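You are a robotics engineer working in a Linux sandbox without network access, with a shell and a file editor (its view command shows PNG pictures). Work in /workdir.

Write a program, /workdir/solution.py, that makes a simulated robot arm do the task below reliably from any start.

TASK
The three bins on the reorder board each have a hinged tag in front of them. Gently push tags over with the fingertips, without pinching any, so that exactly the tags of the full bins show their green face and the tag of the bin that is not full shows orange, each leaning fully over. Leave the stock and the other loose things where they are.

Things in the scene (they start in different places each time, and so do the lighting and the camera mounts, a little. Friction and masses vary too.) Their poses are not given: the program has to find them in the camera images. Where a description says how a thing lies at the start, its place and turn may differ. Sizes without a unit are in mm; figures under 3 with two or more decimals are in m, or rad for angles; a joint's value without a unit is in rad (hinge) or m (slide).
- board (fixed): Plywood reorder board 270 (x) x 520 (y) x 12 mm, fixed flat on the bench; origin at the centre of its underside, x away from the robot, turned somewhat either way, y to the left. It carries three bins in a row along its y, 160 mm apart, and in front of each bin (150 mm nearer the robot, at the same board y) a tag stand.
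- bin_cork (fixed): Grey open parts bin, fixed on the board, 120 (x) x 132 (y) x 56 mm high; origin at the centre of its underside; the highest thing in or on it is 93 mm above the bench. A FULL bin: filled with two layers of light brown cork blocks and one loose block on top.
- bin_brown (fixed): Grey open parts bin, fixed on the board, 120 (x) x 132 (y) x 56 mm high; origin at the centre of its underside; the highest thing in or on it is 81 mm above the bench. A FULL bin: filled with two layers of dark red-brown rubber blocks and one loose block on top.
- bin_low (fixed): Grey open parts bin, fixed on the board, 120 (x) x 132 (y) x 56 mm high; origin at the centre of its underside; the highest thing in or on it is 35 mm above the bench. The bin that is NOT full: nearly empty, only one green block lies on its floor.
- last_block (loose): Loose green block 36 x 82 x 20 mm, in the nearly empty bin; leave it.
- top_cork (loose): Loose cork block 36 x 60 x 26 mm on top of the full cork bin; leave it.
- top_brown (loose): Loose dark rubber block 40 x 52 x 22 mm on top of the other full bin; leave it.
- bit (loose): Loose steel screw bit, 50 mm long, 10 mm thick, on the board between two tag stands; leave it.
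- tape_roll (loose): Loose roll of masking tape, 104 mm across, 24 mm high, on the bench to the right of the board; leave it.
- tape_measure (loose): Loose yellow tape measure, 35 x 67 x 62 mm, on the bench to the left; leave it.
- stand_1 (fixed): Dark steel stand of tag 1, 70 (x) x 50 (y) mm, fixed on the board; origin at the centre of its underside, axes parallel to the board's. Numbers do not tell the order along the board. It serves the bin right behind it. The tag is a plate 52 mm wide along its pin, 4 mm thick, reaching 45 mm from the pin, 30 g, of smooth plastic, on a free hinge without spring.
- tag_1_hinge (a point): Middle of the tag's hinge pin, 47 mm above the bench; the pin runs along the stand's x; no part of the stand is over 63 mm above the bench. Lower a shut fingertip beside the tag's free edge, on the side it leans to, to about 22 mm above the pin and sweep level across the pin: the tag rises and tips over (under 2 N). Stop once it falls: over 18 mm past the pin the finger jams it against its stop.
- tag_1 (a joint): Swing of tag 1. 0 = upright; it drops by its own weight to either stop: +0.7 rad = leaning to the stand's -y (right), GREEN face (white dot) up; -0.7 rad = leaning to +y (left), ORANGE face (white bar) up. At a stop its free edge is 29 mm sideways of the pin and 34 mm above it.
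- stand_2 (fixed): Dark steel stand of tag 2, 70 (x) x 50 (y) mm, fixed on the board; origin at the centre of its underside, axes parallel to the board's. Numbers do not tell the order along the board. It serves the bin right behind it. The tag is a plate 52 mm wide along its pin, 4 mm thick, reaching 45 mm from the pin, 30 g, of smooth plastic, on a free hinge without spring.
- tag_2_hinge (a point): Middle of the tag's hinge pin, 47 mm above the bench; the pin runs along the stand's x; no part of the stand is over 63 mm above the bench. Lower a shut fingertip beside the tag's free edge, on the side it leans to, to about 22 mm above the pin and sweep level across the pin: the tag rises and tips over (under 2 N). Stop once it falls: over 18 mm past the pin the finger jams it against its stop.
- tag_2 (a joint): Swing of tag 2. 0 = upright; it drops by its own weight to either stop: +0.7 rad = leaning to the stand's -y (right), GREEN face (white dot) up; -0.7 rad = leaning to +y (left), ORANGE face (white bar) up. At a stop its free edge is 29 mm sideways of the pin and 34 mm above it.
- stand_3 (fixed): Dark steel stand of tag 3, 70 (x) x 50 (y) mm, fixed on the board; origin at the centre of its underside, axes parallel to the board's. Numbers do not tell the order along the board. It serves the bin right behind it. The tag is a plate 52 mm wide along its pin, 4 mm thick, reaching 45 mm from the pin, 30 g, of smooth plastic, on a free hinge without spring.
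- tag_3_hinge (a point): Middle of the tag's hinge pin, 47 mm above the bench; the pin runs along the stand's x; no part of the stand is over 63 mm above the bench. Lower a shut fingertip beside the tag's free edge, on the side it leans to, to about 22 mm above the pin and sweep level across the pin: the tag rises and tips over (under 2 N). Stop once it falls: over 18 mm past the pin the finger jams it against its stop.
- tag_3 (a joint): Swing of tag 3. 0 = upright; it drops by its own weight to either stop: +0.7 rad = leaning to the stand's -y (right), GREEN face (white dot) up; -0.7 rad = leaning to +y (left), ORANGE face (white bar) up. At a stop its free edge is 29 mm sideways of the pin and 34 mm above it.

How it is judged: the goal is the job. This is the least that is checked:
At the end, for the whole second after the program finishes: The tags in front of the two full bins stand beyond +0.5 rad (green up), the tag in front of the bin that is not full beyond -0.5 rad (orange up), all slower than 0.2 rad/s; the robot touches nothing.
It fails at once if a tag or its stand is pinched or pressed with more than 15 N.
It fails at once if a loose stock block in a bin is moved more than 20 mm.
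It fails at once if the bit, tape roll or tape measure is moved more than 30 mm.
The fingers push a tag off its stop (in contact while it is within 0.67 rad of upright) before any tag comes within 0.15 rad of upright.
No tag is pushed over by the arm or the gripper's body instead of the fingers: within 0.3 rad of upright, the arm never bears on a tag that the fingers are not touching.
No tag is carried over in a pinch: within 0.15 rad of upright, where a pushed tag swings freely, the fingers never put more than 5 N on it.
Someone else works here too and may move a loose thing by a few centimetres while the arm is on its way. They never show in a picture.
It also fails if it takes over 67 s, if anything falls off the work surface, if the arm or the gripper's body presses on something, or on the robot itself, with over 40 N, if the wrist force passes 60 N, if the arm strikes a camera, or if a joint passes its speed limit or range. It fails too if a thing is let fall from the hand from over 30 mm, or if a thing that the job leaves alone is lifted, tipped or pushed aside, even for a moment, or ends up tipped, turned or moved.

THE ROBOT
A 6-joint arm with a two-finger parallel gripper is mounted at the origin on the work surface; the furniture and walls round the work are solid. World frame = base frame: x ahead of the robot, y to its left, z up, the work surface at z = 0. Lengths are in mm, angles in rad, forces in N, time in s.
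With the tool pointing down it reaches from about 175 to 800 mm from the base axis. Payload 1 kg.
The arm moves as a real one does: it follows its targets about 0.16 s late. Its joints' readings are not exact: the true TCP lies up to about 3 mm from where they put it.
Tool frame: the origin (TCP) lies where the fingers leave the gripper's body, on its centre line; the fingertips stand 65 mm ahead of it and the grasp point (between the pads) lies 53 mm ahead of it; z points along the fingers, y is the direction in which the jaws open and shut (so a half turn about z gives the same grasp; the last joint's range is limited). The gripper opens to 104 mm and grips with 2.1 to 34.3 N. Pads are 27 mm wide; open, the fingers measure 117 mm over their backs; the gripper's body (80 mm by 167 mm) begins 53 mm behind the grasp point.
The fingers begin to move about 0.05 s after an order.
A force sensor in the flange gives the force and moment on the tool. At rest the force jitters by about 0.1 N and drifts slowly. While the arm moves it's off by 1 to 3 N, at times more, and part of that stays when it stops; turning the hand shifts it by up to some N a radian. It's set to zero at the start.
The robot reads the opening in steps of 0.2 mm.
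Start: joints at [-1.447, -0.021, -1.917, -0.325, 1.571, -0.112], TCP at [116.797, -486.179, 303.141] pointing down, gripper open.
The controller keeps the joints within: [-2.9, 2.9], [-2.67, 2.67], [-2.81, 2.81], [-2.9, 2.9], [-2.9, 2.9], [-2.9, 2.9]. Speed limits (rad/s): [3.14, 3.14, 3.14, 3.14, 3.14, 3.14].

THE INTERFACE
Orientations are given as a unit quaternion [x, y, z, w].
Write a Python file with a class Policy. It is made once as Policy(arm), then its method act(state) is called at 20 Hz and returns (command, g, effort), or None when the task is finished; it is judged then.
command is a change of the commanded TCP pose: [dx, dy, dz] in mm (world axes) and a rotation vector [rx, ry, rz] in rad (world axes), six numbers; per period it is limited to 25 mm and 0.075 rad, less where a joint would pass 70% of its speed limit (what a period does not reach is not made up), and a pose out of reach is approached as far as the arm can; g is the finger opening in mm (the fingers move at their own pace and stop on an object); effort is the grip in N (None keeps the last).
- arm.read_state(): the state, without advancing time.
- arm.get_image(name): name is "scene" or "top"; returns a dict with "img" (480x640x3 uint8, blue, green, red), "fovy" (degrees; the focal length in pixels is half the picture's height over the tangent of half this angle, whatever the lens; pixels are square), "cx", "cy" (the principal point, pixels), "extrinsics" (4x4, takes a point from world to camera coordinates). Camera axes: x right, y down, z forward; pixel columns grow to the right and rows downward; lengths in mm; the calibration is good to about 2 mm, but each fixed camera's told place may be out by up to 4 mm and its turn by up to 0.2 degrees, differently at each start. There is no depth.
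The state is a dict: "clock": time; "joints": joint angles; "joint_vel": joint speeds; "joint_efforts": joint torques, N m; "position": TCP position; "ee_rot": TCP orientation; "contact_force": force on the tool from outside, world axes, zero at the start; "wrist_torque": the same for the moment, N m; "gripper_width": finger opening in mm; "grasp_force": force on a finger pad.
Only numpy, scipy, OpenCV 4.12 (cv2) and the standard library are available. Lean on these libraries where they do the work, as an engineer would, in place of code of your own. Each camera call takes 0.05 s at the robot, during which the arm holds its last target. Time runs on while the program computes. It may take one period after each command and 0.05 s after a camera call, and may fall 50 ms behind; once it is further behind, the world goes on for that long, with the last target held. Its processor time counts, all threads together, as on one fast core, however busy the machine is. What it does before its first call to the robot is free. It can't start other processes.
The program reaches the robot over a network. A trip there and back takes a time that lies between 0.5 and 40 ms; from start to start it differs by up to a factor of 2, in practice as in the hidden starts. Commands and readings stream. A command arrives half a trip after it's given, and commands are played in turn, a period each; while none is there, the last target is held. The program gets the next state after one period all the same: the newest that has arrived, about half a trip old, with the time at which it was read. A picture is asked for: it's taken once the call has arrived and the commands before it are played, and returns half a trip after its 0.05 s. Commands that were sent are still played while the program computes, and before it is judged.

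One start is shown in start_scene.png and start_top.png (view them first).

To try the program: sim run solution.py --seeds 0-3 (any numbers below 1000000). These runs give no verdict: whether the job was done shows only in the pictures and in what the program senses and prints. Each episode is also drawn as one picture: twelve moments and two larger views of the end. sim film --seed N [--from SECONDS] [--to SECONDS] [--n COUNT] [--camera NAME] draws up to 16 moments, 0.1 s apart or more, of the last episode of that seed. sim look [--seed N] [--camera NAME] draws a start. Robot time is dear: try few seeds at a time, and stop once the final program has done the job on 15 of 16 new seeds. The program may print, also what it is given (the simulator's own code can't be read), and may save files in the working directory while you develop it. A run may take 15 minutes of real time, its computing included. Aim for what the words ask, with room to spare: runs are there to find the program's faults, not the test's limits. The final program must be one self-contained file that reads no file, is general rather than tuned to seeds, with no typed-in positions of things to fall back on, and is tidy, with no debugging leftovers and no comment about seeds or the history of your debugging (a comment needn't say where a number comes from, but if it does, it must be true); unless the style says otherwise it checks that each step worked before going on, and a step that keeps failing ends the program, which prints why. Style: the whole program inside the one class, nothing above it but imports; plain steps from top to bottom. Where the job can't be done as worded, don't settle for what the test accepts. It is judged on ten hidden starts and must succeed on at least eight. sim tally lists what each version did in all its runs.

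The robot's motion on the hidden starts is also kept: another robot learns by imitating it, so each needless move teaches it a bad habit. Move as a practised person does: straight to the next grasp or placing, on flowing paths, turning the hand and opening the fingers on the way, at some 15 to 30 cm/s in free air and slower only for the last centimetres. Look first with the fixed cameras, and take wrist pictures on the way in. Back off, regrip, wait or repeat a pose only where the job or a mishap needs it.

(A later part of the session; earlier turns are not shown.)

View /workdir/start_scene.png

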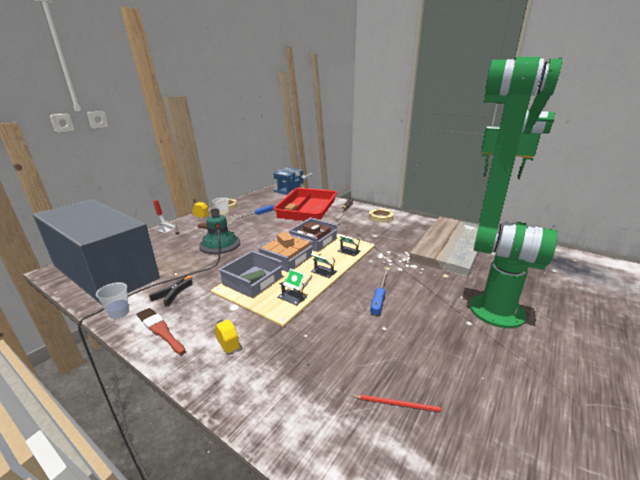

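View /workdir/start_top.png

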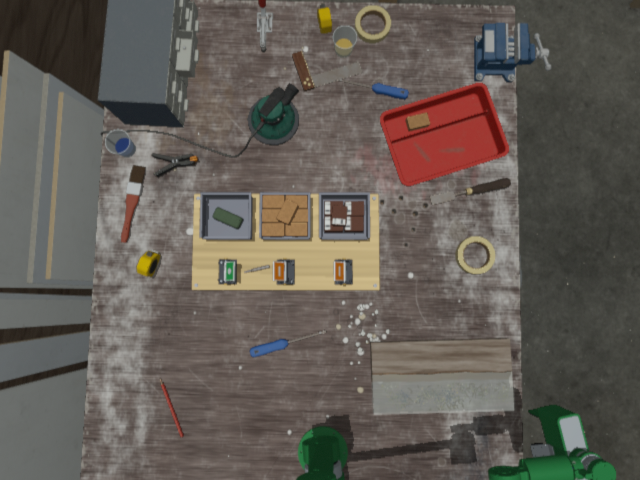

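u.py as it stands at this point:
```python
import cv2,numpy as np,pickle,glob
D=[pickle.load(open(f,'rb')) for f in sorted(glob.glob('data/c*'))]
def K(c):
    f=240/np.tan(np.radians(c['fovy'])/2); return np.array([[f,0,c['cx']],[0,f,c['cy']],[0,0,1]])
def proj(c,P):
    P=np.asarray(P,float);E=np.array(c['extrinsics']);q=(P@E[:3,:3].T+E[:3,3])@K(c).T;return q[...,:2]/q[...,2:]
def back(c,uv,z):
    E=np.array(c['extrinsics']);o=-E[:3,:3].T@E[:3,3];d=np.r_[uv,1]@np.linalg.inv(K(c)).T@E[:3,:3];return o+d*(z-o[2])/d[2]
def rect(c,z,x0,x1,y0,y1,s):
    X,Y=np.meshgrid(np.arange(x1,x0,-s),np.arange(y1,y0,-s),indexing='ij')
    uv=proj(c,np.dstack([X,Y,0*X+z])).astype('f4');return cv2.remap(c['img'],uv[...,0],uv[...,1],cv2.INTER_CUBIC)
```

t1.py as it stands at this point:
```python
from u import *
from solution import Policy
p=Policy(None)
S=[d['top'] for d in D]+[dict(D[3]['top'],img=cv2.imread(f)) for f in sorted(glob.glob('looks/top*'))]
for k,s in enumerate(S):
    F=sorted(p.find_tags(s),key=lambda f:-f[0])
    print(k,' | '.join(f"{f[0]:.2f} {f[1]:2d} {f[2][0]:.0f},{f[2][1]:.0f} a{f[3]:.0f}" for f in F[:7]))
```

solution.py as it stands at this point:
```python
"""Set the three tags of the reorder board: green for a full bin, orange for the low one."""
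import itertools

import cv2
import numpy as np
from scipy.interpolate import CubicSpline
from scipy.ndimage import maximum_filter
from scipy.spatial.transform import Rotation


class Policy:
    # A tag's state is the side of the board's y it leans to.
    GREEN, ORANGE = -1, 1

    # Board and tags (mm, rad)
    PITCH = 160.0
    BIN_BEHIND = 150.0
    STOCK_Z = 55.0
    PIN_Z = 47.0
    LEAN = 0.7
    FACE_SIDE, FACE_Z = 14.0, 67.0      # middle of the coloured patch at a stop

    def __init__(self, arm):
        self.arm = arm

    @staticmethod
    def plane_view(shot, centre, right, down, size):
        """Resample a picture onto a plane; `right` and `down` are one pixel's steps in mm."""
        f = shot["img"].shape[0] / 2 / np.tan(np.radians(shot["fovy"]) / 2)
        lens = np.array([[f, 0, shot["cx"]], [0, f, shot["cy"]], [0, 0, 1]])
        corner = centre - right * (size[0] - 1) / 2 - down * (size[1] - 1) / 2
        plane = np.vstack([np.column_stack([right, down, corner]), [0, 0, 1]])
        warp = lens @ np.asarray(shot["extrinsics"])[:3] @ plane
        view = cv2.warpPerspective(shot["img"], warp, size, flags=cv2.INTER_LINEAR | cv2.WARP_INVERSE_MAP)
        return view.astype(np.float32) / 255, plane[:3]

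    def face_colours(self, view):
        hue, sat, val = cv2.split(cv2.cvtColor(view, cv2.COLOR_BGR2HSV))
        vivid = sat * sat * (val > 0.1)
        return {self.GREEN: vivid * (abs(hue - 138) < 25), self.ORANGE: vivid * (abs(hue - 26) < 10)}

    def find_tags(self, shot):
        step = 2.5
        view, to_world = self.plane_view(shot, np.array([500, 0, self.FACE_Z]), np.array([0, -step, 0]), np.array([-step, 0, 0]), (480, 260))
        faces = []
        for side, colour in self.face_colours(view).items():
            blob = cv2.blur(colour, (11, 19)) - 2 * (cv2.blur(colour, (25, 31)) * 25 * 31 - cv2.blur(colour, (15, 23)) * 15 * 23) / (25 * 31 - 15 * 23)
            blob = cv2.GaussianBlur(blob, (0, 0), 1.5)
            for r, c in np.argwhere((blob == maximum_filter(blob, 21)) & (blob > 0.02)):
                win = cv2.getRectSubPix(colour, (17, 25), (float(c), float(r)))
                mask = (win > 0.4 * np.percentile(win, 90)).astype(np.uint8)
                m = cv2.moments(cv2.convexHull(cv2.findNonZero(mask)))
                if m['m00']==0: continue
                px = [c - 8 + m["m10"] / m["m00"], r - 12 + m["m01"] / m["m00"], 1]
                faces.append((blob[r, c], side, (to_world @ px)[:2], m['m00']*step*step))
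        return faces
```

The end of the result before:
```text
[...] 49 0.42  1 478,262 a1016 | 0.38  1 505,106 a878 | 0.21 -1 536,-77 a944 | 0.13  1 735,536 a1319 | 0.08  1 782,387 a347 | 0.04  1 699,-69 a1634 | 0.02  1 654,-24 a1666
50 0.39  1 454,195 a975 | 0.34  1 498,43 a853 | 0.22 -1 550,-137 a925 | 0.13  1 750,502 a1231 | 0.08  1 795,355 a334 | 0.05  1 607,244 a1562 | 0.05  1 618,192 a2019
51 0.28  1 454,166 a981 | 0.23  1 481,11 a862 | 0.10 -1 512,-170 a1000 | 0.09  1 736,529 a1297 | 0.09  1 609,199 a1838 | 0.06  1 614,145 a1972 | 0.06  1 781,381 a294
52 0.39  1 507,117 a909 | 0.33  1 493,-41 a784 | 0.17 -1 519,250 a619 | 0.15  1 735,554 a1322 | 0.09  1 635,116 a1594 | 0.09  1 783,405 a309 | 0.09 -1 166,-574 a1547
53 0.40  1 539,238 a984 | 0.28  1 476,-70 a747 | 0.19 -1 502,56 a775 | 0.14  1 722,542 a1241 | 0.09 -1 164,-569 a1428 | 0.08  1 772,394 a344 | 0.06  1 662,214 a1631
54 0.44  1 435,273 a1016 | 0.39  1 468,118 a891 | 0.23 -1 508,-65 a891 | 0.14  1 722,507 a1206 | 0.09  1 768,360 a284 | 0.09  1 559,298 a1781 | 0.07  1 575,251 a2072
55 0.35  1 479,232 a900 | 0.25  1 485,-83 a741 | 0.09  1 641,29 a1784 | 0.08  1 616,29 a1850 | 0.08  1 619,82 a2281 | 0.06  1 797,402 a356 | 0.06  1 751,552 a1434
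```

```bash
cd /workdir; cat > t2.py <<'E'
from u import *
from solution import Policy
import itertools
p=Policy(None)
S=[d['top'] for d in D]+[dict(D[3]['top'],img=cv2.imread(f)) for f in sorted(glob.glob('looks/top*'))]
def cands(s,so,sg):
    step=2
    view,tw=p.plane_view(s,np.array([500,0,67.]),np.array([0,-step,0]),np.array([-step,0,0]),(600,320))
    h,sa,v=cv2.split(cv2.cvtColor(view,cv2.COLOR_BGR2HSV))
    out=[]
    for side,m in ((-1,(abs(h-138)<28)&(sa>sg)),(1,(abs(h-26)<13)&(sa>so))):
        for c in cv2.findContours(m.astype('u1'),cv2.RETR_EXTERNAL,cv2.CHAIN_APPROX_SIMPLE)[0]:
            hull=cv2.convexHull(c);M=cv2.moments(hull)
            _,sz,_=cv2.minAreaRect(hull);w,l=np.sort(sz)*step
            if 30<l<56 and 10<w<36:
                out.append((side,(tw@[M['m10']/M['m00'],M['m01']/M['m00'],1])[:2],w,l))
    return out
def trip(F,d=14):
    R=[]
    for t in itertools.combinations(sorted(F,key=lambda f:f[1][1]),3):
        z=np.array([complex(*f[1]) for f in t]); m=np.array([160*(i-1)+d*f[0] for i,f in enumerate(t)])
        a=((m-m.mean())@(z-z.mean()));sc=abs(a)/((m-m.mean())**2).sum();a/=abs(a);o=z.mean()-a*m.mean()
        R.append((abs(z-o-a*m).max(),sc,t))
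    return sorted(R,key=lambda r:r[0])
for so,sg in ((.35,.2),(.4,.25),(.45,.3),(.5,.35),(.55,.4),(.6,.45)):
    e=[];sec=[];n=[];sz=[]
    for k,s in enumerate(S):
        F=cands(s,so,sg);R=trip(F);n.append(len(F))
        e.append(R[0][0] if R else 99);sec.append(R[1][0] if len(R)>1 else 99)
        if e[-1]<6: sz+=[f[2:] for f in R[0][2]]
    e=np.array(e);print(so,sg,'bad',np.where(e>6)[0],'maxres',e[e<6].max().round(1),'second',np.sort(sec)[:3].round(1),'n',max(n),np.min(sz,0),np.max(sz,0))
for d in (12,13,14,15,16):
    print(d,[ (round(r[0],1),round(r[1],3)) for r in [trip(cands(s,.45,.3),d)[0] for s in S[:6]]])
E
python3 t2.py | sed 's/np.float64//g'
```

```text
0.35 0.2 bad [13 14 40 45] maxres 3.8 second [14.7 15.4 16.3] n 10 [16.         41.22602463] [29.51610184 53.20215607]
0.4 0.25 bad [] maxres 3.8 second [ 7.  13.  16.8] n 11 [15.16633224 41.23105621] [29.33721542 51.14491272]
0.45 0.3 bad [] maxres 3.7 second [51.8 58.3 58.8] n 6 [14.         41.23105621] [28.63295555 48.37713242]
0.5 0.35 bad [17 38] maxres 3.8 second [46.9 51.8 52.7] n 6 [15.62837601 40.        ] [28.24072456 48.        ]
0.55 0.4 bad [ 6 11 17 22 31 32 33 37 38 51] maxres 3.8 second [37.8 44.4 45. ] n 6 [14.35610008 40.        ] [27.45625877 47.07858276]
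0.6 0.45 bad [ 6  9 11 17 22 24 25 31 32 33 37 38 46 51 52 55] maxres 4.1 second [99. 99. 99.] n 5 [13.61945915 40.        ] [26.67179108 46.        ]
12 [((2.8), (0.987)), ((2.8), (1.013)), ((2.9), (1.005)), ((2.9), (1.004)), ((2.6), (1.011)), ((2.8), (0.999))]
13 [((1.5), (0.993)), ((1.5), (1.007)), ((1.6), (1.005)), ((1.6), (1.004)), ((1.3), (1.005)), ((1.5), (0.998))]
14 [((0.2), (1.0)), ((0.2), (1.001)), ((0.8), (1.004)), ((0.6), (1.003)), ((0.4), (0.999)), ((0.5), (0.998))]
15 [((1.2), (1.006)), ((1.2), (0.995)), ((1.2), (1.003)), ((1.2), (1.002)), ((1.4), (0.993)), ((1.2), (0.997))]
16 [((2.5), (1.013)), ((2.5), (0.989)), ((2.5), (1.003)), ((2.5), (1.001)), ((2.7), (0.987)), ((2.5), (0.996))]
```

```bash
cd /workdir; cat > solution.py <<'E'
"""Set the tags of the reorder board: green for the full bins, orange for the low one."""
import itertools

import cv2
import numpy as np
from scipy.interpolate import BSpline
from scipy.spatial.transform import Rotation


class Policy:
    # A tag's state is the side of the board's y that it leans to.
    GREEN, ORANGE = -1, 1
    NAME = {GREEN: "green", ORANGE: "orange"}

    # Board and tags (mm, rad)
    PITCH = 160.0
    BIN_BEHIND = 150.0
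    STOCK_Z = 55.0
    PIN_Z = 47.0
    LEAN = 0.7
    PATCH_SIDE, PATCH_Z = 14.0, 67.0    # middle of the coloured patch of a tag at its stop

    # Motion (mm, s, N)
    PERIOD = 0.05
    FINGER = 65.0
    FREE_SPEED, PUSH_SPEED, GLANCE_SPEED = 280.0, 80.0, 50.0
    ACCEL, TURN_ACCEL = 700.0, 450.0
    FORCE_LIMIT = 7.0
    TRIES = 3

    # Control points of the fingertip's stroke: (past the pin, above the pin). It comes down
    # beside the free edge, sweeps under it and leaves at the slope of the fallen tag, so
    # that an error of a centimetre either way neither jams the tag nor leaves it standing.
    STROKE = np.array([[-58, 62], [-58, 22], [-34, 22], [-10, 22], [4, 38], [18, 58]], float)

    UP = np.array([0.0, 0.0, 1.0])

    def __init__(self, arm):
        self.arm = arm
        self.steps = self.job()

    def act(self, state):
        self.state = state
        return next(self.steps, None)

    # ------------------------------------------------------------------ the job

    def job(self):
        self.tip = self.measured_tip()
        self.turn = Rotation.from_quat(self.state["ee_rot"])
        self.speed = 0.0
        misses = [0, 0, 0]

        while True:
            # 1. Find the tags and the stock from above.
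            tags = self.survey()
            if tags is None:
                print("Stopping: the top camera does not show three tags with one low bin behind them.")
                return
            wrong = [tag for tag in tags if tag["shows"] != tag["wanted"]]
            for tag in wrong:
                if misses[tag["slot"]] >= self.TRIES:
                    print(f"Stopping: tag {tag['slot'] + 1} from the right would not go over to "
                          f"{self.NAME[tag['wanted']]} in {self.TRIES} tries.")
                    return

            # 2. Push each wrong tag over, and check it from the side before going on.
            route = min(itertools.permutations(wrong), key=self.route_length)
            for tag in route:
                done = yield from self.push(tag, misses[tag["slot"]], last=tag is route[-1])
                if not done or self.green_is_up(tag) != (tag["wanted"] == self.GREEN):
                    print(f"Tag {tag['slot'] + 1} from the right is in doubt; looking again from above.")
                    misses[tag["slot"]] += 1
                    break
            else:
                print("All three tags match their bins.")
                return

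            # 3. Only after a doubtful push: clear the top camera's view and start over.
            yield from self.withdraw()

    def stroke(self, tag, misses=0):
        """The stroke's control points in the world; each miss lengthens it at both ends."""
        past, above = self.STROKE.T
        past = past + 4.0 * misses * np.where(past < -20, -1, 1)
        return tag["pin"] + np.outer(past * tag["wanted"], tag["left"]) + np.outer(above, self.UP)

    def route_length(self, route):
        points = np.vstack([self.tip] + [self.stroke(tag) for tag in route])
        return np.linalg.norm(np.diff(points, axis=0), axis=1).sum()

    def push(self, tag, misses, last):
        """One flowing move to the tag, through it with the back of the shut fingers, and up."""
        path = self.curve(np.vstack([self.tip, self.stroke(tag, misses)]))
        past = (path - tag["pin"]) @ tag["left"] * tag["wanted"]
        above = path[:, 2] - self.PIN_Z
        limit = np.where((above < 40) & (past > -48), self.PUSH_SPEED, self.FREE_SPEED)
        hand = Rotation.from_matrix(np.column_stack([tag["ahead"], -tag["left"], -self.UP]))
        return (yield from self.follow(path, limit, hand, 0.0 if last else self.GLANCE_SPEED))

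    def withdraw(self):
        """Lift straight off the tag and draw the hand back towards the base."""
        lifted = np.append(self.tip[:2], self.PIN_Z + 110)
        back = np.append(self.tip[:2] * 270 / np.linalg.norm(self.tip[:2]), lifted[2])
        path = self.curve(np.array([self.tip, (self.tip + lifted) / 2, lifted, back]))
        yield from self.follow(path, self.FREE_SPEED, self.turn, 0.0, guarded=False)
        for _ in range(4):
            yield self.command(self.tip, self.turn)

    # ------------------------------------------------------------------ motion

    def measured_tip(self):
        fingers = Rotation.from_quat(self.state["ee_rot"]).apply([0, 0, self.FINGER])
        return np.asarray(self.state["position"]) + fingers

    def command(self, tip, turn):
        """The order that takes the commanded fingertip to a pose, fingers shut."""
        fingers = [0, 0, self.FINGER]
        shift = (tip - turn.apply(fingers)) - (self.tip - self.turn.apply(fingers))
        spin = (turn * self.turn.inv()).as_rotvec()
        self.tip, self.turn = tip, turn
        return np.concatenate([shift, spin]), 0.0, 5.0

    @staticmethod
    def curve(points):
        """A dense polyline from the first control point to the last, with the corners rounded."""
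        spans = len(points) - 2
        knots = np.clip(np.arange(-2, spans + 3), 0, spans)
        return BSpline(knots, points, 2)(np.linspace(0, spans, 60 * spans))

    def follow(self, path, limit, hand, end_speed, guarded=True):
        """Run along a path, turning to `hand` on the way. False if the hand met resistance."""
        chords = np.diff(path, axis=0)
        gaps = np.linalg.norm(chords, axis=1)
        bend = np.linalg.norm(np.diff(chords / gaps[:, None], axis=0), axis=1) / gaps[1:]
        speed = np.minimum(limit, np.sqrt(self.TURN_ACCEL / (np.pad(bend, 1, "edge") + 1e-9)))
        speed[0], speed[-1] = self.speed, end_speed
        for i, gap in enumerate(gaps):
            speed[i + 1] = min(speed[i + 1], np.sqrt(speed[i] ** 2 + 2 * self.ACCEL * gap))
        for i, gap in reversed(list(enumerate(gaps))):
            speed[i] = min(speed[i], np.sqrt(speed[i + 1] ** 2 + 2 * self.ACCEL * gap))
        times = np.append(0, np.cumsum(2 * gaps / (speed[1:] + speed[:-1])))

        first = self.turn
        spin = (hand * first.inv()).as_rotvec()
        resting = np.asarray(self.state["contact_force"])
        for t in np.linspace(0, times[-1], int(np.ceil(times[-1] / self.PERIOD)) + 1)[1:]:
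            if guarded and np.linalg.norm(self.state["contact_force"] - resting) > self.FORCE_LIMIT:
                yield self.command(self.measured_tip() + 5 * self.UP, self.turn)
                self.speed = 0.0
                return False
            tip = np.array([np.interp(t, times, axis) for axis in path.T])
            share = (1 - np.cos(np.pi * min(1.0, t / (0.7 * times[-1])))) / 2
            yield self.command(tip, Rotation.from_rotvec(share * spin) * first)
        self.speed = end_speed
        return True

    # ------------------------------------------------------------------ vision

    @staticmethod
    def plane_view(shot, centre, right, down, size):
        """Resample a picture onto a plane, `right` and `down` being one pixel's steps in mm.
        Also returns the matrix that takes (column, row, 1) of the view to the world."""
        f = shot["img"].shape[0] / 2 / np.tan(np.radians(shot["fovy"]) / 2)
        lens = np.array([[f, 0, shot["cx"]], [0, f, shot["cy"]], [0, 0, 1]])
        corner = centre - right * (size[0] - 1) / 2 - down * (size[1] - 1) / 2
        to_world = np.column_stack([right, down, corner])
        warp = lens @ np.asarray(shot["extrinsics"])[:3] @ np.vstack([to_world, [0, 0, 1]])
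        view = cv2.warpPerspective(shot["img"], warp, size, flags=cv2.INTER_LINEAR | cv2.WARP_INVERSE_MAP)
        return view.astype(np.float32) / 255, to_world

    def survey(self):
        """The three tags from right to left, with what each shows and should show, or None."""
        for _ in range(self.TRIES):
            shot = self.arm.get_image("top")
            for tags in self.tag_rows(self.coloured_patches(shot)):
                stock = [self.stock_share(shot, tag) for tag in tags]
                least, second, _ = sorted(stock)
                if least < 0.2 and second > 0.3:
                    for tag, share in zip(tags, stock):
                        tag["wanted"] = self.ORANGE if share == least else self.GREEN
                    return tags
        return None

    def coloured_patches(self, shot):
        """(state, centre) of every green or orange patch of a tag face's size within reach."""
        step = 2.0
        view, to_world = self.plane_view(shot, np.array([500, 0, self.PATCH_Z]), np.array([0, -step, 0]),
                                         np.array([-step, 0, 0]), (600, 300))
        hue, saturation, _ = cv2.split(cv2.cvtColor(view, cv2.COLOR_BGR2HSV))
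        patches = []
        for state, tinted, usual in ((self.GREEN, abs(hue - 138) < 28, 0.3),
                                     (self.ORANGE, abs(hue - 26) < 13, 0.45)):
            # Glare pales a face and shade deepens its surroundings, so try several levels.
            for level in usual + np.array([0, -0.06, 0.08, -0.12, 0.16]):
                mask = (tinted & (saturation > level)).astype(np.uint8)
                for outline in cv2.findContours(mask, cv2.RETR_EXTERNAL, cv2.CHAIN_APPROX_SIMPLE)[0]:
                    if len(outline) < 4:
                        continue
                    width, length = sorted(cv2.minAreaRect(outline)[1])
                    if not (11 < width * step < 34 and 36 < length * step < 54):
                        continue
                    m = cv2.moments(cv2.convexHull(outline))
                    centre = to_world @ [m["m10"] / m["m00"], m["m01"] / m["m00"], 1]
                    if all(np.linalg.norm(centre - known) > 15 for _, known in patches):
                        patches.append((state, centre))
        return patches

    def tag_rows(self, patches):
        """Every set of three patches that lies like the board's row of tags, best fit first."""
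        rows = []
        for trio in itertools.combinations(sorted(patches, key=lambda patch: patch[1][1]), 3):
            states, centres = map(np.array, zip(*trio))
            if abs(np.linalg.norm(centres[2] - centres[0]) - 2 * self.PITCH) > 3 * self.PATCH_SIDE:
                continue
            along = self.PITCH * np.array([-1, 0, 1]) + self.PATCH_SIDE * states
            left = (along - along.mean()) @ centres * [1, 1, 0]
            left /= np.linalg.norm(left)
            middles = centres - np.outer(along, left)
            misfit = np.linalg.norm(middles - middles.mean(axis=0), axis=1).max()
            if misfit < 6:
                middle = np.append(middles.mean(axis=0)[:2], self.PIN_Z)
                rows.append((misfit, [
                    {"slot": slot, "shows": state, "pin": middle + (slot - 1) * self.PITCH * left,
                     "left": left, "ahead": np.cross(left, self.UP)} for slot, state in enumerate(states)]))
        return [tags for _, tags in sorted(rows, key=lambda row: row[0])]

    def stock_share(self, shot, tag):
        """How much of the bin behind a tag is covered with brown stock, cork or rubber."""
        centre = np.append((tag["pin"] + self.BIN_BEHIND * tag["ahead"])[:2], self.STOCK_Z)
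        view, _ = self.plane_view(shot, centre, -2 * tag["left"], -2 * tag["ahead"], (48, 42))
        _, green, red = cv2.split(view)
        return np.mean(red > 1.22 * green + 0.01)

    def green_is_up(self, tag):
        """Whether the side camera sees the green face and its white dot lying at the green stop."""
        return self.green_match(self.arm.get_image("scene"), tag) > 0.6

    def green_match(self, shot, tag):
        step = 2.0
        centre = np.append((tag["pin"] + self.GREEN * self.PATCH_SIDE * tag["left"])[:2], self.PATCH_Z)
        outward = self.GREEN * np.sin(self.LEAN) * tag["left"] + np.cos(self.LEAN) * self.UP
        view, _ = self.plane_view(shot, centre, step * tag["ahead"], step * outward, (41, 35))
        blue, green, red = cv2.split(view)
        greenness = np.maximum(green - np.maximum(red, blue), 0)
        v, u = np.mgrid[-10:11, -13:14] * step
        face = (abs(u) < 23) & (abs(v) < 17) & (np.hypot(u, v) > 8.5)
        face = cv2.GaussianBlur(face.astype(np.float32), (0, 0), 1.0)
        return cv2.matchTemplate(greenness, face, cv2.TM_CCOEFF_NORMED).max()
E
cat > t3.py <<'E'
from u import *
from solution import Policy
import time
class A:
    def get_image(s,n): return s.d[n]
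a=A();p=Policy(a)
S=D+[dict(top=dict(D[3]['top'],img=cv2.imread(f))) for f in sorted(glob.glob('looks/top*'))]
for k,d in enumerate(S):
    a.d=d;t=time.process_time();T=p.survey();t=time.process_time()-t
    if T is None: print(k,'FAIL');continue
    P=p.coloured_patches(d['top'])
    print(k,f'{t*1e3:.0f}ms',len(P),len(p.tag_rows(P)),[int(x['shows']) for x in T],[x['wanted'] for x in T],np.round([p.stock_share(d['top'],x) for x in T],2),np.round([p.green_match(d['scene'],x) for x in T],2) if 'scene' in d else '')
E
python3 t3.py
```

```text
0 42ms 9 1 [1, 1, -1] [-1, 1, -1] [1.  0.  0.7] [0.36 0.35 0.96]
1 41ms 4 1 [-1, 1, 1] [-1, 1, -1] [0.68 0.   1.  ] [0.97 0.36 0.36]
2 41ms 5 1 [1, -1, 1] [-1, 1, -1] [0.66 0.   1.  ] [0.33 0.92 0.25]
3 40ms 4 1 [1, -1, 1] [-1, -1, 1] [0.69 1.   0.  ] [0.35 0.96 0.34]
4 38ms 8 1 [-1, 1, 1] [-1, 1, -1] [1.   0.   0.68] [0.97 0.24 0.16]
5 41ms 7 1 [1, -1, 1] [-1, -1, 1] [0.7 1.  0. ] [0.25 0.94 0.25]
6 39ms 6 1 [1, -1, 1] [-1, -1, 1] [1.   0.63 0.  ] 
7 40ms 6 1 [1, 1, -1] [-1, 1, -1] [1.   0.   0.66] 
8 35ms 5 1 [-1, 1, 1] [-1, 1, -1] [1.   0.   0.57] 
9 35ms 6 1 [-1, 1, 1] [1, -1, -1] [0.  1.  0.6] 
10 43ms 6 1 [1, -1, 1] [-1, -1, 1] [1.   0.63 0.  ] 
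11 35ms 6 1 [1, -1, 1] [-1, -1, 1] [0.68 0.99 0.  ] 
12 34ms 5 1 [-1, 1, 1] [-1, 1, -1] [0.6 0.  1. ] 
13 45ms 7 1 [1, 1, -1] [-1, -1, 1] [0.67 1.   0.  ] 
14 38ms 7 1 [1, 1, -1] [1, -1, -1] [0.   1.   0.58] 
15 32ms 4 1 [-1, 1, 1] [1, -1, -1] [0.  1.  0.6] 
16 41ms 5 1 [1, -1, 1] [-1, -1, 1] [0.64 1.   0.  ] 
17 36ms 3 1 [1, 1, -1] [-1, 1, -1] [0.99 0.   0.58] 
18 40ms 4 1 [1, -1, 1] [1, -1, -1] [0.   1.   0.65] 
19 47ms 5 1 [1, 1, -1] [1, -1, -1] [0.   0.67 1.  ] 
20 42ms 7 1 [-1, 1, 1] [-1, -1, 1] [0.73 1.   0.  ] 
21 40ms 7 1 [1, -1, 1] [1, -1, -1] [0.   0.99 0.64] 
22 40ms 5 1 [1, 1, -1] [1, -1, -1] [0.   0.63 1.  ] 
23 47ms 8 1 [-1, 1, 1] [-1, 1, -1] [1.   0.   0.61] 
24 41ms 4 1 [1, 1, -1] [-1, -1, 1] [1.   0.69 0.  ] 
25 42ms 6 1 [1, 1, -1] [-1, 1, -1] [1.   0.   0.69] 
26 42ms 6 1 [1, 1, -1] [-1, 1, -1] [1.   0.   0.66] 
27 43ms 5 1 [-1, 1, 1] [-1, -1, 1] [0.71 0.99 0.  ] 
28 38ms 7 1 [1, 1, -1] [-1, -1, 1] [0.66 1.   0.  ] 
29 37ms 5 1 [1, -1, 1] [1, -1, -1] [0.   0.65 1.  ] 
30 38ms 4 1 [1, 1, -1] [1, -1, -1] [0.   0.62 1.  ] 
31 38ms 5 1 [1, -1, 1] [-1, 1, -1] [0.67 0.   1.  ] 
32 41ms 3 1 [-1, 1, 1] [1, -1, -1] [0.   0.63 1.  ] 
33 46ms 10 1 [1, 1, -1] [1, -1, -1] [0.   0.57 1.  ] 
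34 40ms 7 1 [1, -1, 1] [-1, -1, 1] [1.   0.65 0.  ] 
35 36ms 5 1 [-1, 1, 1] [1, -1, -1] [0.   0.99 0.65] 
36 38ms 4 1 [1, -1, 1] [-1, -1, 1] [0.67 1.   0.  ] 
37 41ms 6 1 [1, -1, 1] [-1, -1, 1] [1.   0.67 0.  ] 
38 38ms 6 1 [1, 1, -1] [-1, -1, 1] [1.   0.67 0.  ] 
39 38ms 4 1 [-1, 1, 1] [1, -1, -1] [0.   0.98 0.63] 
40 41ms 5 1 [-1, 1, 1] [-1, -1, 1] [1.   0.68 0.  ] 
41 45ms 4 1 [1, 1, -1] [-1, 1, -1] [0.67 0.   1.  ] 
42 40ms 4 1 [-1, 1, 1] [-1, 1, -1] [0.6 0.  1. ] 
43 39ms 4 1 [-1, 1, 1] [-1, 1, -1] [0.65 0.   1.  ] 
44 36ms 4 1 [-1, 1, 1] [-1, 1, -1] [1.   0.   0.67] 
45 43ms 6 1 [-1, 1, 1] [-1, 1, -1] [1.   0.   0.62] 
46 38ms 5 1 [1, -1, 1] [1, -1, -1] [0.  1.  0.6] 
47 38ms 4 1 [1, 1, -1] [-1, -1, 1] [1.   0.69 0.  ] 
48 40ms 6 1 [1, 1, -1] [1, -1, -1] [0.  1.  0.7] 
49 40ms 5 1 [-1, 1, 1] [-1, -1, 1] [0.68 1.   0.  ] 
50 40ms 4 1 [-1, 1, 1] [1, -1, -1] [0.   1.   0.64] 
51 38ms 4 1 [-1, 1, 1] [1, -1, -1] [0.   1.   0.58] 
52 42ms 4 1 [1, 1, -1] [-1, -1, 1] [1.   0.67 0.  ] 
53 38ms 4 1 [1, -1, 1] [1, -1, -1] [0.   1.   0.62] 
54 40ms 4 1 [-1, 1, 1] [-1, 1, -1] [1.   0.   0.59] 
55 37ms 4 1 [1, -1, 1] [1, -1, -1] [0.   0.57 1.  ]
```

```bash
cd /workdir; mkdir -p logs; cat > wrap.txt <<'E'

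import pickle, os, time
Base = Policy
class Policy(Base):
    def __init__(s, arm):
        super().__init__(arm); s.L=[]; s.shots=[]; s.T=[]
    def survey(s):
        t=super().survey(); s.T.append(t)
        if t: print([(int(x['shows']),x['wanted'],x['pin'].round(0).tolist()) for x in t])
        return t
    def green_match(s,shot,tag):
        m=super().green_match(shot,tag); s.shots.append((s.state['clock'],shot,tag)); print('match',tag['slot'],tag['wanted'],round(float(m),2)); return m
    def act(s,st):
        r=super().act(st)
        s.L.append(dict(st,tip=s.tip.copy(),meas=s.measured_tip()))
        if r is None:
            n='/workdir/logs/%d_%d.pkl'%(len(os.listdir('/workdir/logs')),os.getpid())
            pickle.dump((s.L,s.T,s.shots),open(n,'wb')); print(n)
        return r
E
cat solution.py wrap.txt > dev.py; sim run dev.py --seeds 2-3
```

```text
seed 2: ran (9.77 s)
  peaks (forces smoothed over 0.04 s; joint_speed as a share of its limit): {'wrist_N': 1.27, 'joint_speed': 0.21}
  printed:
    [(1, -1, [478.0, -116.0, 47.0]), (-1, 1, [490.0, 44.0, 47.0]), (1, -1, [502.0, 203.0, 47.0])]
    match 0 -1 0.87
    match 1 1 0.22
    match 2 -1 0.89
    All three tags match their bins.
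    /workdir/logs/1_1779.pkl
seed 3: ran (5.38 s)
  peaks (forces smoothed over 0.04 s; joint_speed as a share of its limit): {'wrist_N': 0.81, 'joint_speed': 0.21}
  printed:
    [(1, -1, [539.0, -114.0, 47.0]), (1, 1, [519.0, 45.0, 47.0]), (-1, -1, [500.0, 204.0, 47.0])]
    match 0 -1 0.94
    All three tags match their bins.
    /workdir/logs/0_1782.pkl
seed 2 drawn, picture: /workdir/pics/film_8_2.png
seed 3 drawn, picture: /workdir/pics/film_8_3.png
2 run
```

View /workdir/pics/film_8_2.png

```bash
cd /workdir; cat > an.py <<'E'
import pickle,sys,numpy as np
L,T,S=pickle.load(open(sys.argv[1],'rb'))
t0=T[0][1]
R=np.array([t0['ahead'],t0['left'],[0,0,1]])
np.set_printoptions(precision=1,suppress=True,floatmode='fixed',linewidth=200)
prev=None
for l in L:
    v=0 if prev is None else np.linalg.norm(l['meas']-prev['meas'])/max(1e-3,l['clock']-prev['clock'])
    print(f"{l['clock']:.3f}",R@(l['tip']-t0['pin']),R@(l['meas']-t0['pin']),f'{v:.0f}',R@l['contact_force'],round(l['gripper_width']),round(l['grasp_force'],1));prev=l
E
python3 an.py logs/1_*; python3 -c "import matplotlib"
```

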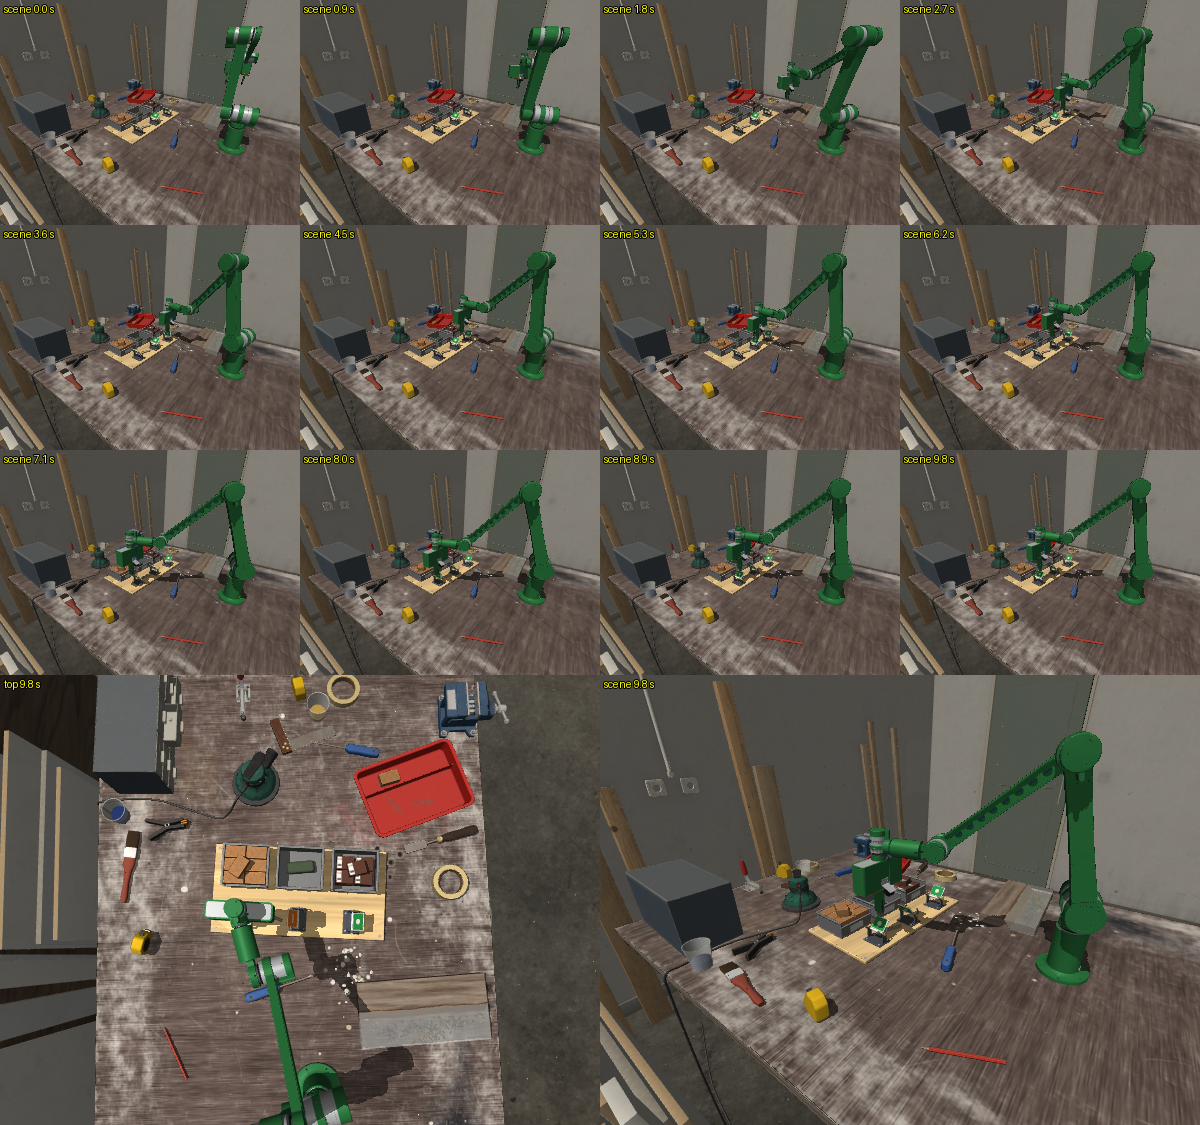

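```text
0.000 [-328.9 -551.7  186.8] [-331.3 -554.9  187.7] 0 [0.0 0.0 0.0] 104 0.0
0.108 [-326.6 -548.5  185.9] [-331.3 -555.0  187.8] 1 [-0.2 -0.6  0.1] 104 0.0
0.158 [-324.2 -545.3  185.0] [-331.3 -554.9  187.7] 2 [-0.2 -0.4 -0.1] 100 0.0
0.208 [-321.9 -542.1  184.1] [-331.4 -554.6  188.0] 8 [-0.6 -0.8 -0.0] 90 0.0
0.258 [-318.5 -537.4  182.9] [-329.9 -553.0  188.0] 45 [ 0.2 -1.1 -0.2] 77 0.0
0.308 [-312.9 -529.7  180.7] [-327.6 -550.5  187.7] 67 [-0.4 -0.4 -0.6] 63 0.0
0.358 [-306.5 -521.1  178.3] [-325.5 -547.7  187.2] 71 [-0.5 -1.2 -0.1] 49 0.0
0.408 [-299.2 -511.1  175.5] [-322.4 -543.9  186.5] 100 [-1.0 -0.4 -0.8] 35 0.0
0.458 [-291.2 -500.1  172.4] [-318.2 -538.5  185.3] 139 [-0.3 -0.9 -0.7] 21 0.0
0.508 [-283.2 -489.1  169.3] [-312.9 -531.8  183.6] 175 [-0.0 -1.8 -0.0] 8 0.0
0.558 [-275.2 -478.2  166.2] [-306.8 -523.6  181.4] 208 [0.0 0.4 0.4] 3 0.0
0.608 [-267.1 -467.2  163.2] [-299.8 -514.4  178.9] 236 [-0.4 -0.5 -0.8] 1 0.0
0.658 [-259.1 -456.2  160.0] [-292.4 -504.5  176.1] 255 [-0.9  0.5  0.5] 0 0.0
0.708 [-251.1 -445.2  156.9] [-284.6 -494.1  173.2] 266 [0.7 0.0 1.9] 0 0.0
0.758 [-243.0 -434.2  153.8] [-276.8 -483.4  170.2] 272 [ 0.2 -0.8  0.1] 0 0.0
0.808 [-235.0 -423.3  150.7] [-268.8 -472.6  167.1] 275 [ 0.2 -0.3  2.4] 0 0.0
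0.858 [-227.0 -412.3  147.5] [-260.8 -461.8  164.1] 277 [ 1.4 -0.4  0.3] 0 0.0
0.908 [-219.0 -401.3  144.4] [-252.7 -450.8  161.0] 278 [ 1.8 -1.3 -0.0] 0 0.0
0.958 [-210.9 -390.4  141.2] [-244.6 -439.9  157.9] 280 [-0.4 -0.1  2.0] 0 0.0
1.008 [-202.9 -379.4  138.0] [-236.5 -428.9  154.7] 280 [-0.1  0.1  1.3] 0 0.0
1.058 [-194.9 -368.4  134.9] [-228.4 -417.8  151.6] 281 [-0.5 -1.0  1.1] 0 0.0
1.108 [-186.9 -357.5  131.7] [-220.2 -406.8  148.4] 282 [-0.0 -0.5  1.8] 0 0.0
1.158 [-178.8 -346.5  128.5] [-212.1 -395.7  145.3] 282 [-0.6 -0.7  0.8] 0 0.0
1.208 [-170.8 -335.5  125.2] [-203.9 -384.6  142.1] 282 [-1.5 -0.8  0.4] 0 0.0
1.258 [-162.8 -324.6  122.0] [-195.8 -373.5  138.9] 283 [-0.5 -1.4 -0.5] 0 0.0
1.308 [-154.8 -313.6  118.7] [-187.6 -362.4  135.7] 283 [-0.1 -1.3 -0.4] 0 0.0
1.358 [-146.8 -302.7  115.5] [-179.5 -351.2  132.6] 284 [-0.5 -0.7 -2.1] 0 0.0
1.408 [-138.8 -291.8  112.2] [-171.3 -340.1  129.8] 282 [ 0.8 -1.6 -1.6] 0 0.0
1.458 [-130.8 -280.8  108.9] [-163.0 -328.9  126.9] 285 [ 0.9  0.9 -1.7] 0 0.0
1.508 [-122.8 -269.9  105.5] [-154.9 -317.8  123.8] 282 [ 0.5  0.2 -1.2] 0 0.0
1.558 [-114.8 -258.9  102.2] [-147.0 -306.8  120.5] 277 [-0.2  1.7 -0.7] 0 0.0
1.608 [-106.8 -248.0   98.8] [-139.0 -295.9  117.3] 279 [0.9 0.4 0.1] 0 0.0
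1.658 [ -98.8 -237.1   95.4] [-131.1 -284.9  114.0] 279 [-0.9 -0.3 -0.5] 0 0.0
1.708 [ -90.8 -226.2   91.9] [-123.2 -273.9  110.7] 279 [ 0.9  0.3 -1.4] 0 0.0
1.758 [ -82.9 -215.3   88.4] [-115.2 -263.0  107.4] 279 [ 1.2 -1.1 -0.4] 0 0.0
1.808 [ -74.9 -204.4   84.9] [-107.6 -251.8  103.6] 281 [ 0.7  1.0 -1.2] 0 0.0
1.858 [ -66.9 -193.5   81.3] [-100.4 -240.5   99.3] 282 [ 0.3  0.4 -0.6] 0 0.0
1.908 [ -59.0 -182.6   77.7] [ -92.7 -229.4   95.6] 279 [-1.1 -0.2  2.1] 0 0.0
1.958 [ -51.0 -171.8   74.0] [ -84.8 -218.5   92.1] 278 [-1.2  0.4  0.7] 0 0.0
2.008 [ -43.1 -160.9   70.2] [ -77.0 -207.6   88.7] 278 [-2.3  1.4 -0.9] 0 0.0
2.058 [ -35.2 -150.1   66.3] [ -69.1 -196.7   85.2] 278 [ 0.4 -0.4 -1.1] 0 0.0
2.108 [ -27.4 -139.5   62.3] [ -61.2 -185.8   81.6] 278 [ 0.3  0.0 -1.3] 0 0.0
2.158 [ -20.4 -129.9   58.4] [ -53.3 -174.9   78.0] 278 [-0.1  1.1  0.3] 0 0.0
2.208 [ -14.4 -121.7   54.9] [ -45.5 -164.1   74.2] 277 [-0.4  2.7 -0.4] 0 0.0
2.258 [  -9.5 -114.9   51.8] [ -37.8 -153.4   70.5] 275 [-0.3  0.7  0.4] 0 0.0
2.308 [  -5.5 -109.5   48.9] [ -30.5 -143.2   66.7] 262 [0.6 1.7 0.2] 0 0.0
2.358 [  -2.6 -105.6   46.4] [ -23.9 -133.8   63.0] 241 [-0.1  1.5 -0.1] 0 0.0
2.408 [  -0.8 -103.1   44.2] [ -18.0 -125.4   59.5] 216 [-0.8  2.2  0.3] 0 0.0
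2.458 [  -0.1 -102.1   42.5] [ -13.0 -118.3   56.3] 186 [-0.9  0.4 -0.8] 0 0.0
2.508 [   0.0 -102.0   40.2] [  -9.0 -112.5   53.3] 153 [0.2 1.2 0.3] 0 0.0
2.558 [   0.0 -102.3   36.1] [  -5.9 -108.2   50.8] 118 [-0.1  1.4  0.7] 0 0.0
2.608 [   0.0 -103.4   30.8] [  -3.4 -105.6   48.6] 84 [-0.4  1.3  0.3] 0 0.0
2.658 [   0.0 -105.1   26.8] [  -1.7 -104.2   46.3] 64 [-1.0  1.2  0.2] 0 0.0
2.708 [  -0.0 -107.3   24.2] [  -0.6 -103.8   43.3] 64 [-0.4  1.5  0.6] 0 0.0
2.758 [  -0.0 -110.1   22.6] [   0.5 -104.1   40.0] 70 [ 0.0  2.5 -0.6] 0 0.0
2.808 [  -0.0 -113.6   22.0] [   1.4 -104.9   36.7] 70 [-0.6  1.0 -0.1] 0 0.0
2.858 [  -0.0 -117.6   22.0] [   1.5 -106.4   33.2] 75 [-0.8  1.6 -0.5] 0 0.0
2.908 [  -0.0 -121.6   22.0] [   1.4 -108.5   30.3] 72 [-0.9  1.9 -0.9] 0 0.0
2.958 [   0.0 -125.6   22.0] [   1.2 -111.3   28.4] 69 [-0.6  1.3 -0.2] 0 0.0
3.008 [   0.0 -129.5   22.0] [   1.2 -114.7   27.2] 71 [-0.6  1.0  0.0] 0 0.0
3.058 [   0.0 -133.5   22.0] [   1.1 -118.3   26.4] 75 [-0.8  0.8  0.4] 0 0.0
3.108 [   0.0 -137.5   22.0] [   0.8 -122.2   25.8] 77 [0.1 1.5 0.3] 0 0.0
3.158 [   0.0 -141.5   22.2] [   0.4 -125.8   25.3] 75 [0.4 2.1 1.0] 0 0.1
3.208 [   0.0 -145.4   22.9] [   0.1 -129.7   24.9] 79 [-0.5  1.0  0.3] 0 0.2
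3.258 [   0.0 -149.2   24.2] [   0.1 -133.8   24.8] 80 [-0.5  1.1 -0.3] 0 0.1
3.308 [   0.0 -152.7   26.1] [   0.3 -137.9   25.1] 82 [0.1 0.5 0.8] 0 0.1
3.358 [   0.0 -155.7   28.7] [   0.5 -141.9   25.6] 82 [-0.1  1.5  0.7] 0 0.1
3.408 [  -0.0 -158.4   31.6] [   0.5 -145.8   26.1] 79 [-0.2  1.9  0.6] 0 0.1
3.458 [  -0.0 -160.9   34.7] [   0.2 -149.5   26.7] 75 [-0.1  1.6 -0.1] 0 0.0
3.508 [   0.0 -163.4   37.9] [   0.1 -153.1   28.3] 79 [0.2 1.1 0.4] 0 0.0
3.558 [   0.0 -165.9   41.2] [   0.2 -156.7   30.8] 86 [ 0.3  2.2 -0.2] 0 0.1
3.608 [  -0.0 -169.2   45.7] [   0.3 -160.1   33.6] 89 [-0.2  0.9  0.3] 0 0.0
3.658 [  -0.0 -173.1   51.1] [   0.4 -163.3   36.8] 91 [-0.8  0.8 -0.6] 0 0.0
3.708 [  -0.0 -176.1   55.2] [   0.3 -166.6   40.2] 94 [-0.4  0.8  0.0] 0 0.0
3.758 [   0.0 -178.0   58.0] [   0.4 -168.9   44.0] 90 [-1.2  1.5  0.3] 0 0.0
3.808 [   0.0 -174.5   58.1] [   0.7 -171.4   48.4] 102 [-1.0  2.3  0.8] 0 0.0
3.925 [   0.0 -169.5   58.3] [   1.1 -178.0   57.5] 96 [-0.1  1.4  1.1] 0 0.0
3.975 [   0.0 -162.7   58.4] [   1.1 -178.6   59.4] 41 [-0.2  1.1  0.1] 0 0.0
4.025 [   0.0 -154.1   58.6] [   0.9 -177.9   60.4] 25 [ 0.1  0.0 -0.6] 0 0.0
4.075 [  -0.0 -143.8   58.7] [   1.1 -175.4   61.3] 54 [ 1.0  0.3 -0.1] 0 0.0
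4.125 [   0.0 -131.7   58.6] [   1.8 -171.1   62.4] 90 [-1.1 -0.2  0.8] 0 0.0
4.175 [  -0.0 -118.1   58.3] [   2.0 -164.7   62.8] 128 [-2.2  0.4  0.6] 0 0.0
4.225 [   0.0 -104.4   57.6] [   1.9 -156.4   62.8] 166 [-0.2  0.9  0.3] 0 0.0
4.275 [  0.0 -92.3  56.5] [   1.9 -146.5   62.7] 199 [0.4 0.8 1.1] 0 0.0
4.325 [ -0.0 -82.0  55.1] [   1.9 -135.1   62.5] 228 [ 1.2  0.4 -0.2] 0 0.0
4.375 [  0.0 -73.5  53.3] [   2.0 -122.9   62.1] 244 [-1.3  0.5  0.4] 0 0.0
4.425 [  0.0 -66.9  51.1] [   2.1 -110.5   61.4] 248 [-1.6  0.7 -0.1] 0 0.0
4.475 [  0.0 -62.3  48.7] [  2.1 -98.0  60.8] 250 [-1.3  1.8  1.0] 0 0.0
4.525 [  0.0 -59.6  46.3] [  2.4 -86.0  60.1] 242 [-1.5  3.4  1.5] 0 0.0
4.575 [ -0.0 -58.2  43.8] [  2.2 -78.4  58.7] 154 [-0.2  1.9  0.8] 0 0.0
4.625 [  0.0 -58.0  40.8] [  2.2 -70.9  56.8] 153 [-0.6  0.4  0.8] 0 0.0
4.675 [ -0.0 -57.7  36.3] [  2.0 -66.1  54.4] 108 [-0.2  1.1  1.2] 0 0.0
4.725 [  0.0 -56.7  30.9] [  1.7 -62.9  51.7] 83 [0.6 1.3 0.6] 0 0.0
4.775 [  0.0 -54.9  26.9] [  1.6 -61.1  48.7] 71 [ 1.1  1.2 -0.1] 0 0.0
4.825 [  0.0 -52.7  24.3] [  1.6 -60.0  45.0] 77 [-0.1  2.0  0.2] 0 0.0
4.875 [  0.0 -49.9  22.7] [  1.4 -59.0  40.6] 89 [0.6 0.6 0.7] 0 0.0
4.925 [ -0.0 -46.5  22.0] [  1.1 -58.0  36.3] 90 [-1.0  0.5 -0.0] 0 0.0
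4.975 [  0.0 -42.5  22.0] [  0.9 -57.0  32.6] 77 [-0.7  0.7 -0.8] 0 0.0
5.025 [  0.0 -38.5  22.0] [  0.8 -56.0  29.7] 60 [-0.2  1.3 -0.7] 0 0.0
5.075 [  0.0 -34.5  22.0] [  0.8 -54.0  27.9] 54 [ 0.2  0.9 -0.4] 0 0.0
5.125 [  0.0 -30.5  22.0] [  0.9 -50.0  26.8] 84 [-0.1  0.0 -0.4] 0 0.0
5.175 [  0.0 -26.5  22.0] [  0.8 -46.2  26.1] 77 [-0.2  0.4 -0.1] 0 0.0
5.225 [ -0.0 -22.5  22.0] [  0.5 -42.3  25.5] 78 [-0.3  0.6 -0.2] 0 0.0
5.275 [  0.0 -18.5  22.2] [  0.1 -38.8  25.0] 71 [-0.2 -0.5  0.7] 0 0.3
5.325 [  0.0 -14.6  22.9] [ -0.0 -34.5  24.8] 87 [0.1 0.6 0.2] 0 0.2
5.375 [  0.0 -10.9  24.2] [  0.1 -30.2  24.8] 86 [-1.2  1.5 -0.0] 0 0.1
5.425 [-0.0 -7.4 26.1] [  0.3 -25.9  25.1] 85 [-0.7  1.6  0.4] 0 0.1
5.475 [ 0.0 -4.3 28.6] [  0.5 -21.8  25.6] 84 [-0.2  0.2 -0.0] 0 0.1
5.525 [-0.0 -1.6 31.6] [  0.5 -17.8  26.1] 81 [-1.6  1.0 -0.0] 0 0.1
5.575 [-0.0  0.9 34.7] [  0.2 -14.0  26.7] 77 [-1.1  1.7  0.2] 0 0.0
5.625 [ 0.0  3.4 37.8] [  0.1 -10.5  28.3] 77 [-0.4  0.8  0.2] 0 0.0
5.675 [ 0.0  5.9 41.2] [ 0.3 -7.2 30.7] 82 [ 0.3  0.5 -0.3] 0 0.0
5.725 [ 0.0  9.2 45.7] [ 0.4 -4.1 33.6] 84 [0.4 0.5 0.6] 0 0.0
5.775 [-0.0 13.1 51.1] [ 0.6 -1.2 36.8] 86 [-0.0  0.4  0.9] 0 0.0
5.825 [ 0.0 16.1 55.2] [ 0.6  1.6 40.1] 88 [-0.4  0.7  0.2] 0 0.0
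5.875 [-0.0 18.0 58.0] [ 0.6  4.5 44.0] 95 [-0.0 -0.1  0.1] 0 0.0
5.925 [-0.0 21.9 58.1] [ 0.8  7.3 48.4] 105 [-1.1 -0.1  0.4] 0 0.0
6.042 [ 0.0 26.6 58.2] [ 1.3 14.1 57.5] 97 [-0.6  1.8  0.5] 0 0.0
6.092 [ 0.0 33.4 58.3] [ 1.0 17.0 59.4] 70 [-0.9  1.4  0.2] 0 0.0
6.142 [ 0.0 41.9 58.4] [ 0.8 19.1 60.3] 46 [-0.4  0.7  0.2] 0 0.0
6.192 [ 0.0 52.2 58.5] [ 0.8 21.6 60.9] 52 [-0.7  0.7 -0.0] 0 0.0
6.242 [-0.0 64.2 58.6] [ 1.4 24.0 61.9] 54 [ 0.1 -2.7 -0.0] 0 0.0
6.292 [ 0.0 77.7 58.7] [ 1.5 31.2 62.6] 145 [0.5 0.1 0.1] 0 0.0
6.342 [ 0.0 91.6 58.6] [ 1.6 39.2 62.8] 158 [-0.7  1.7 -0.2] 0 0.0
6.392 [ -0.0 105.6  58.5] [ 1.6 49.0 62.9] 196 [-0.7  1.0 -1.4] 0 0.0
6.442 [ -0.0 119.5  58.3] [ 1.7 60.2 63.0] 225 [0.1 1.0 0.6] 0 0.0
6.492 [  0.0 133.4  57.9] [ 1.9 72.6 63.1] 248 [0.3 0.4 0.5] 0 0.0
6.542 [  0.0 147.4  57.3] [ 2.0 85.6 63.1] 261 [1.6 0.5 0.4] 0 0.0
6.592 [  0.0 161.3  56.5] [ 2.0 99.1 63.0] 269 [-0.3  0.1 -0.5] 0 0.0
6.642 [ -0.0 174.6  55.4] [  2.1 112.8  62.8] 273 [-1.4  0.4 -0.9] 0 0.0
6.692 [ -0.0 186.3  54.1] [  2.1 126.5  62.4] 276 [ 0.0  0.8 -1.5] 0 0.0
6.742 [ -0.0 196.2  52.6] [  2.2 140.4  61.9] 276 [ 1.7  1.3 -0.1] 0 0.0
6.792 [  0.0 204.2  50.8] [  2.1 154.1  61.2] 275 [ 0.9  1.9 -0.1] 0 0.0
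6.842 [  0.0 210.4  48.9] [  1.6 167.6  60.2] 271 [1.4 1.2 0.7] 0 0.0
6.892 [ -0.0 214.7  46.7] [  0.6 180.9  59.0] 269 [-0.2  1.2  1.8] 0 0.0
6.942 [ -0.0 217.0  44.6] [  0.6 190.5  57.6] 193 [0.4 1.6 1.0] 0 0.0
6.992 [  0.0 218.0  42.6] [  0.2 199.3  55.8] 181 [-0.2  1.4  0.7] 0 0.0
7.042 [ -0.0 218.0  39.6] [  0.1 205.5  53.7] 132 [-0.4  2.2  0.2] 0 0.0
7.092 [ -0.0 217.5  35.0] [  0.1 210.1  51.5] 101 [-0.4  1.1  0.3] 0 0.0
7.142 [ -0.0 216.3  29.8] [  0.2 213.0  49.2] 74 [1.1 1.9 1.0] 0 0.0
7.192 [ -0.0 214.5  26.2] [  0.5 214.6  46.5] 63 [-0.3  1.4  0.9] 0 0.0
7.242 [  0.0 212.1  23.8] [  0.9 215.4  43.3] 67 [-0.7  0.8  0.5] 0 0.0
7.292 [ -0.0 209.2  22.4] [  1.7 215.5  40.1] 66 [-0.5  0.6  1.2] 0 0.0
7.342 [ -0.0 205.6  22.0] [  1.5 214.9  36.2] 78 [-1.5  2.0 -0.1] 0 0.0
7.392 [ -0.0 201.6  22.0] [  1.2 213.3  32.6] 80 [-0.5  1.7 -0.3] 0 0.0
7.442 [ -0.0 197.6  22.0] [  1.0 210.9  29.8] 72 [-0.3  0.9  0.3] 0 0.0
7.492 [ -0.0 193.6  22.0] [  1.0 208.0  28.0] 69 [-0.5  1.5  0.3] 0 0.0
7.542 [ -0.0 189.7  22.0] [  0.9 204.6  26.3] 76 [-0.4  1.3  0.1] 0 0.0
7.592 [ -0.0 185.7  22.0] [  0.6 200.7  24.9] 82 [0.3 1.2 0.9] 0 0.0
7.642 [  0.0 181.7  22.0] [  0.7 196.9  24.5] 78 [-0.2  1.2  0.2] 0 0.0
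7.692 [ -0.0 177.7  22.3] [  0.8 193.2  24.7] 73 [-0.5  1.4 -0.2] 0 0.2
7.742 [  0.0 173.8  23.1] [  1.0 189.3  24.9] 78 [-0.1  1.7  0.0] 0 0.2
7.792 [ -0.0 170.1  24.5] [  1.0 185.2  25.0] 81 [-0.8  2.3 -0.2] 0 0.1
7.842 [  0.0 166.7  26.6] [  0.9 181.2  25.2] 81 [-1.0  0.2 -0.5] 0 0.1
7.892 [ -0.0 163.7  29.2] [  0.9 177.1  25.7] 81 [-0.5  0.5  0.3] 0 0.1
7.942 [ -0.0 161.1  32.2] [  0.9 173.3  26.7] 80 [-0.9  1.0  0.1] 0 0.0
7.992 [ -0.0 158.6  35.3] [  1.1 169.6  28.2] 80 [-0.9  1.7  0.4] 0 0.0
8.042 [ -0.0 156.2  38.4] [  1.1 166.1  30.2] 81 [-0.4  2.4 -0.0] 0 0.0
8.092 [ -0.0 153.6  41.9] [  1.3 162.7  32.6] 83 [-0.7  1.6  1.3] 0 0.0
8.142 [ -0.0 150.0  46.7] [  1.5 159.6  35.3] 84 [-0.6  1.3  0.4] 0 0.0
8.192 [ -0.0 146.5  51.6] [  1.7 156.5  38.3] 86 [ 0.3  1.1 -0.0] 0 0.0
8.242 [ -0.0 144.0  55.2] [  1.8 153.4  41.6] 90 [-0.7  1.7 -0.5] 0 0.0
8.292 [  0.0 142.5  57.3] [  1.9 150.0  45.4] 101 [-0.8  1.7 -0.4] 0 0.0
8.342 [ -0.0 142.0  58.0] [  1.8 147.4  49.6] 99 [-0.4  1.3  0.2] 0 0.0
8.392 [ -0.0 142.0  58.0] [  1.9 144.9  53.6] 95 [ 0.5  1.2 -0.3] 0 0.0
Traceback (most recent call last):
  File "<string>", line 1, in <module>
    import matplotlib
ModuleNotFoundError: No module named 'matplotlib'
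```

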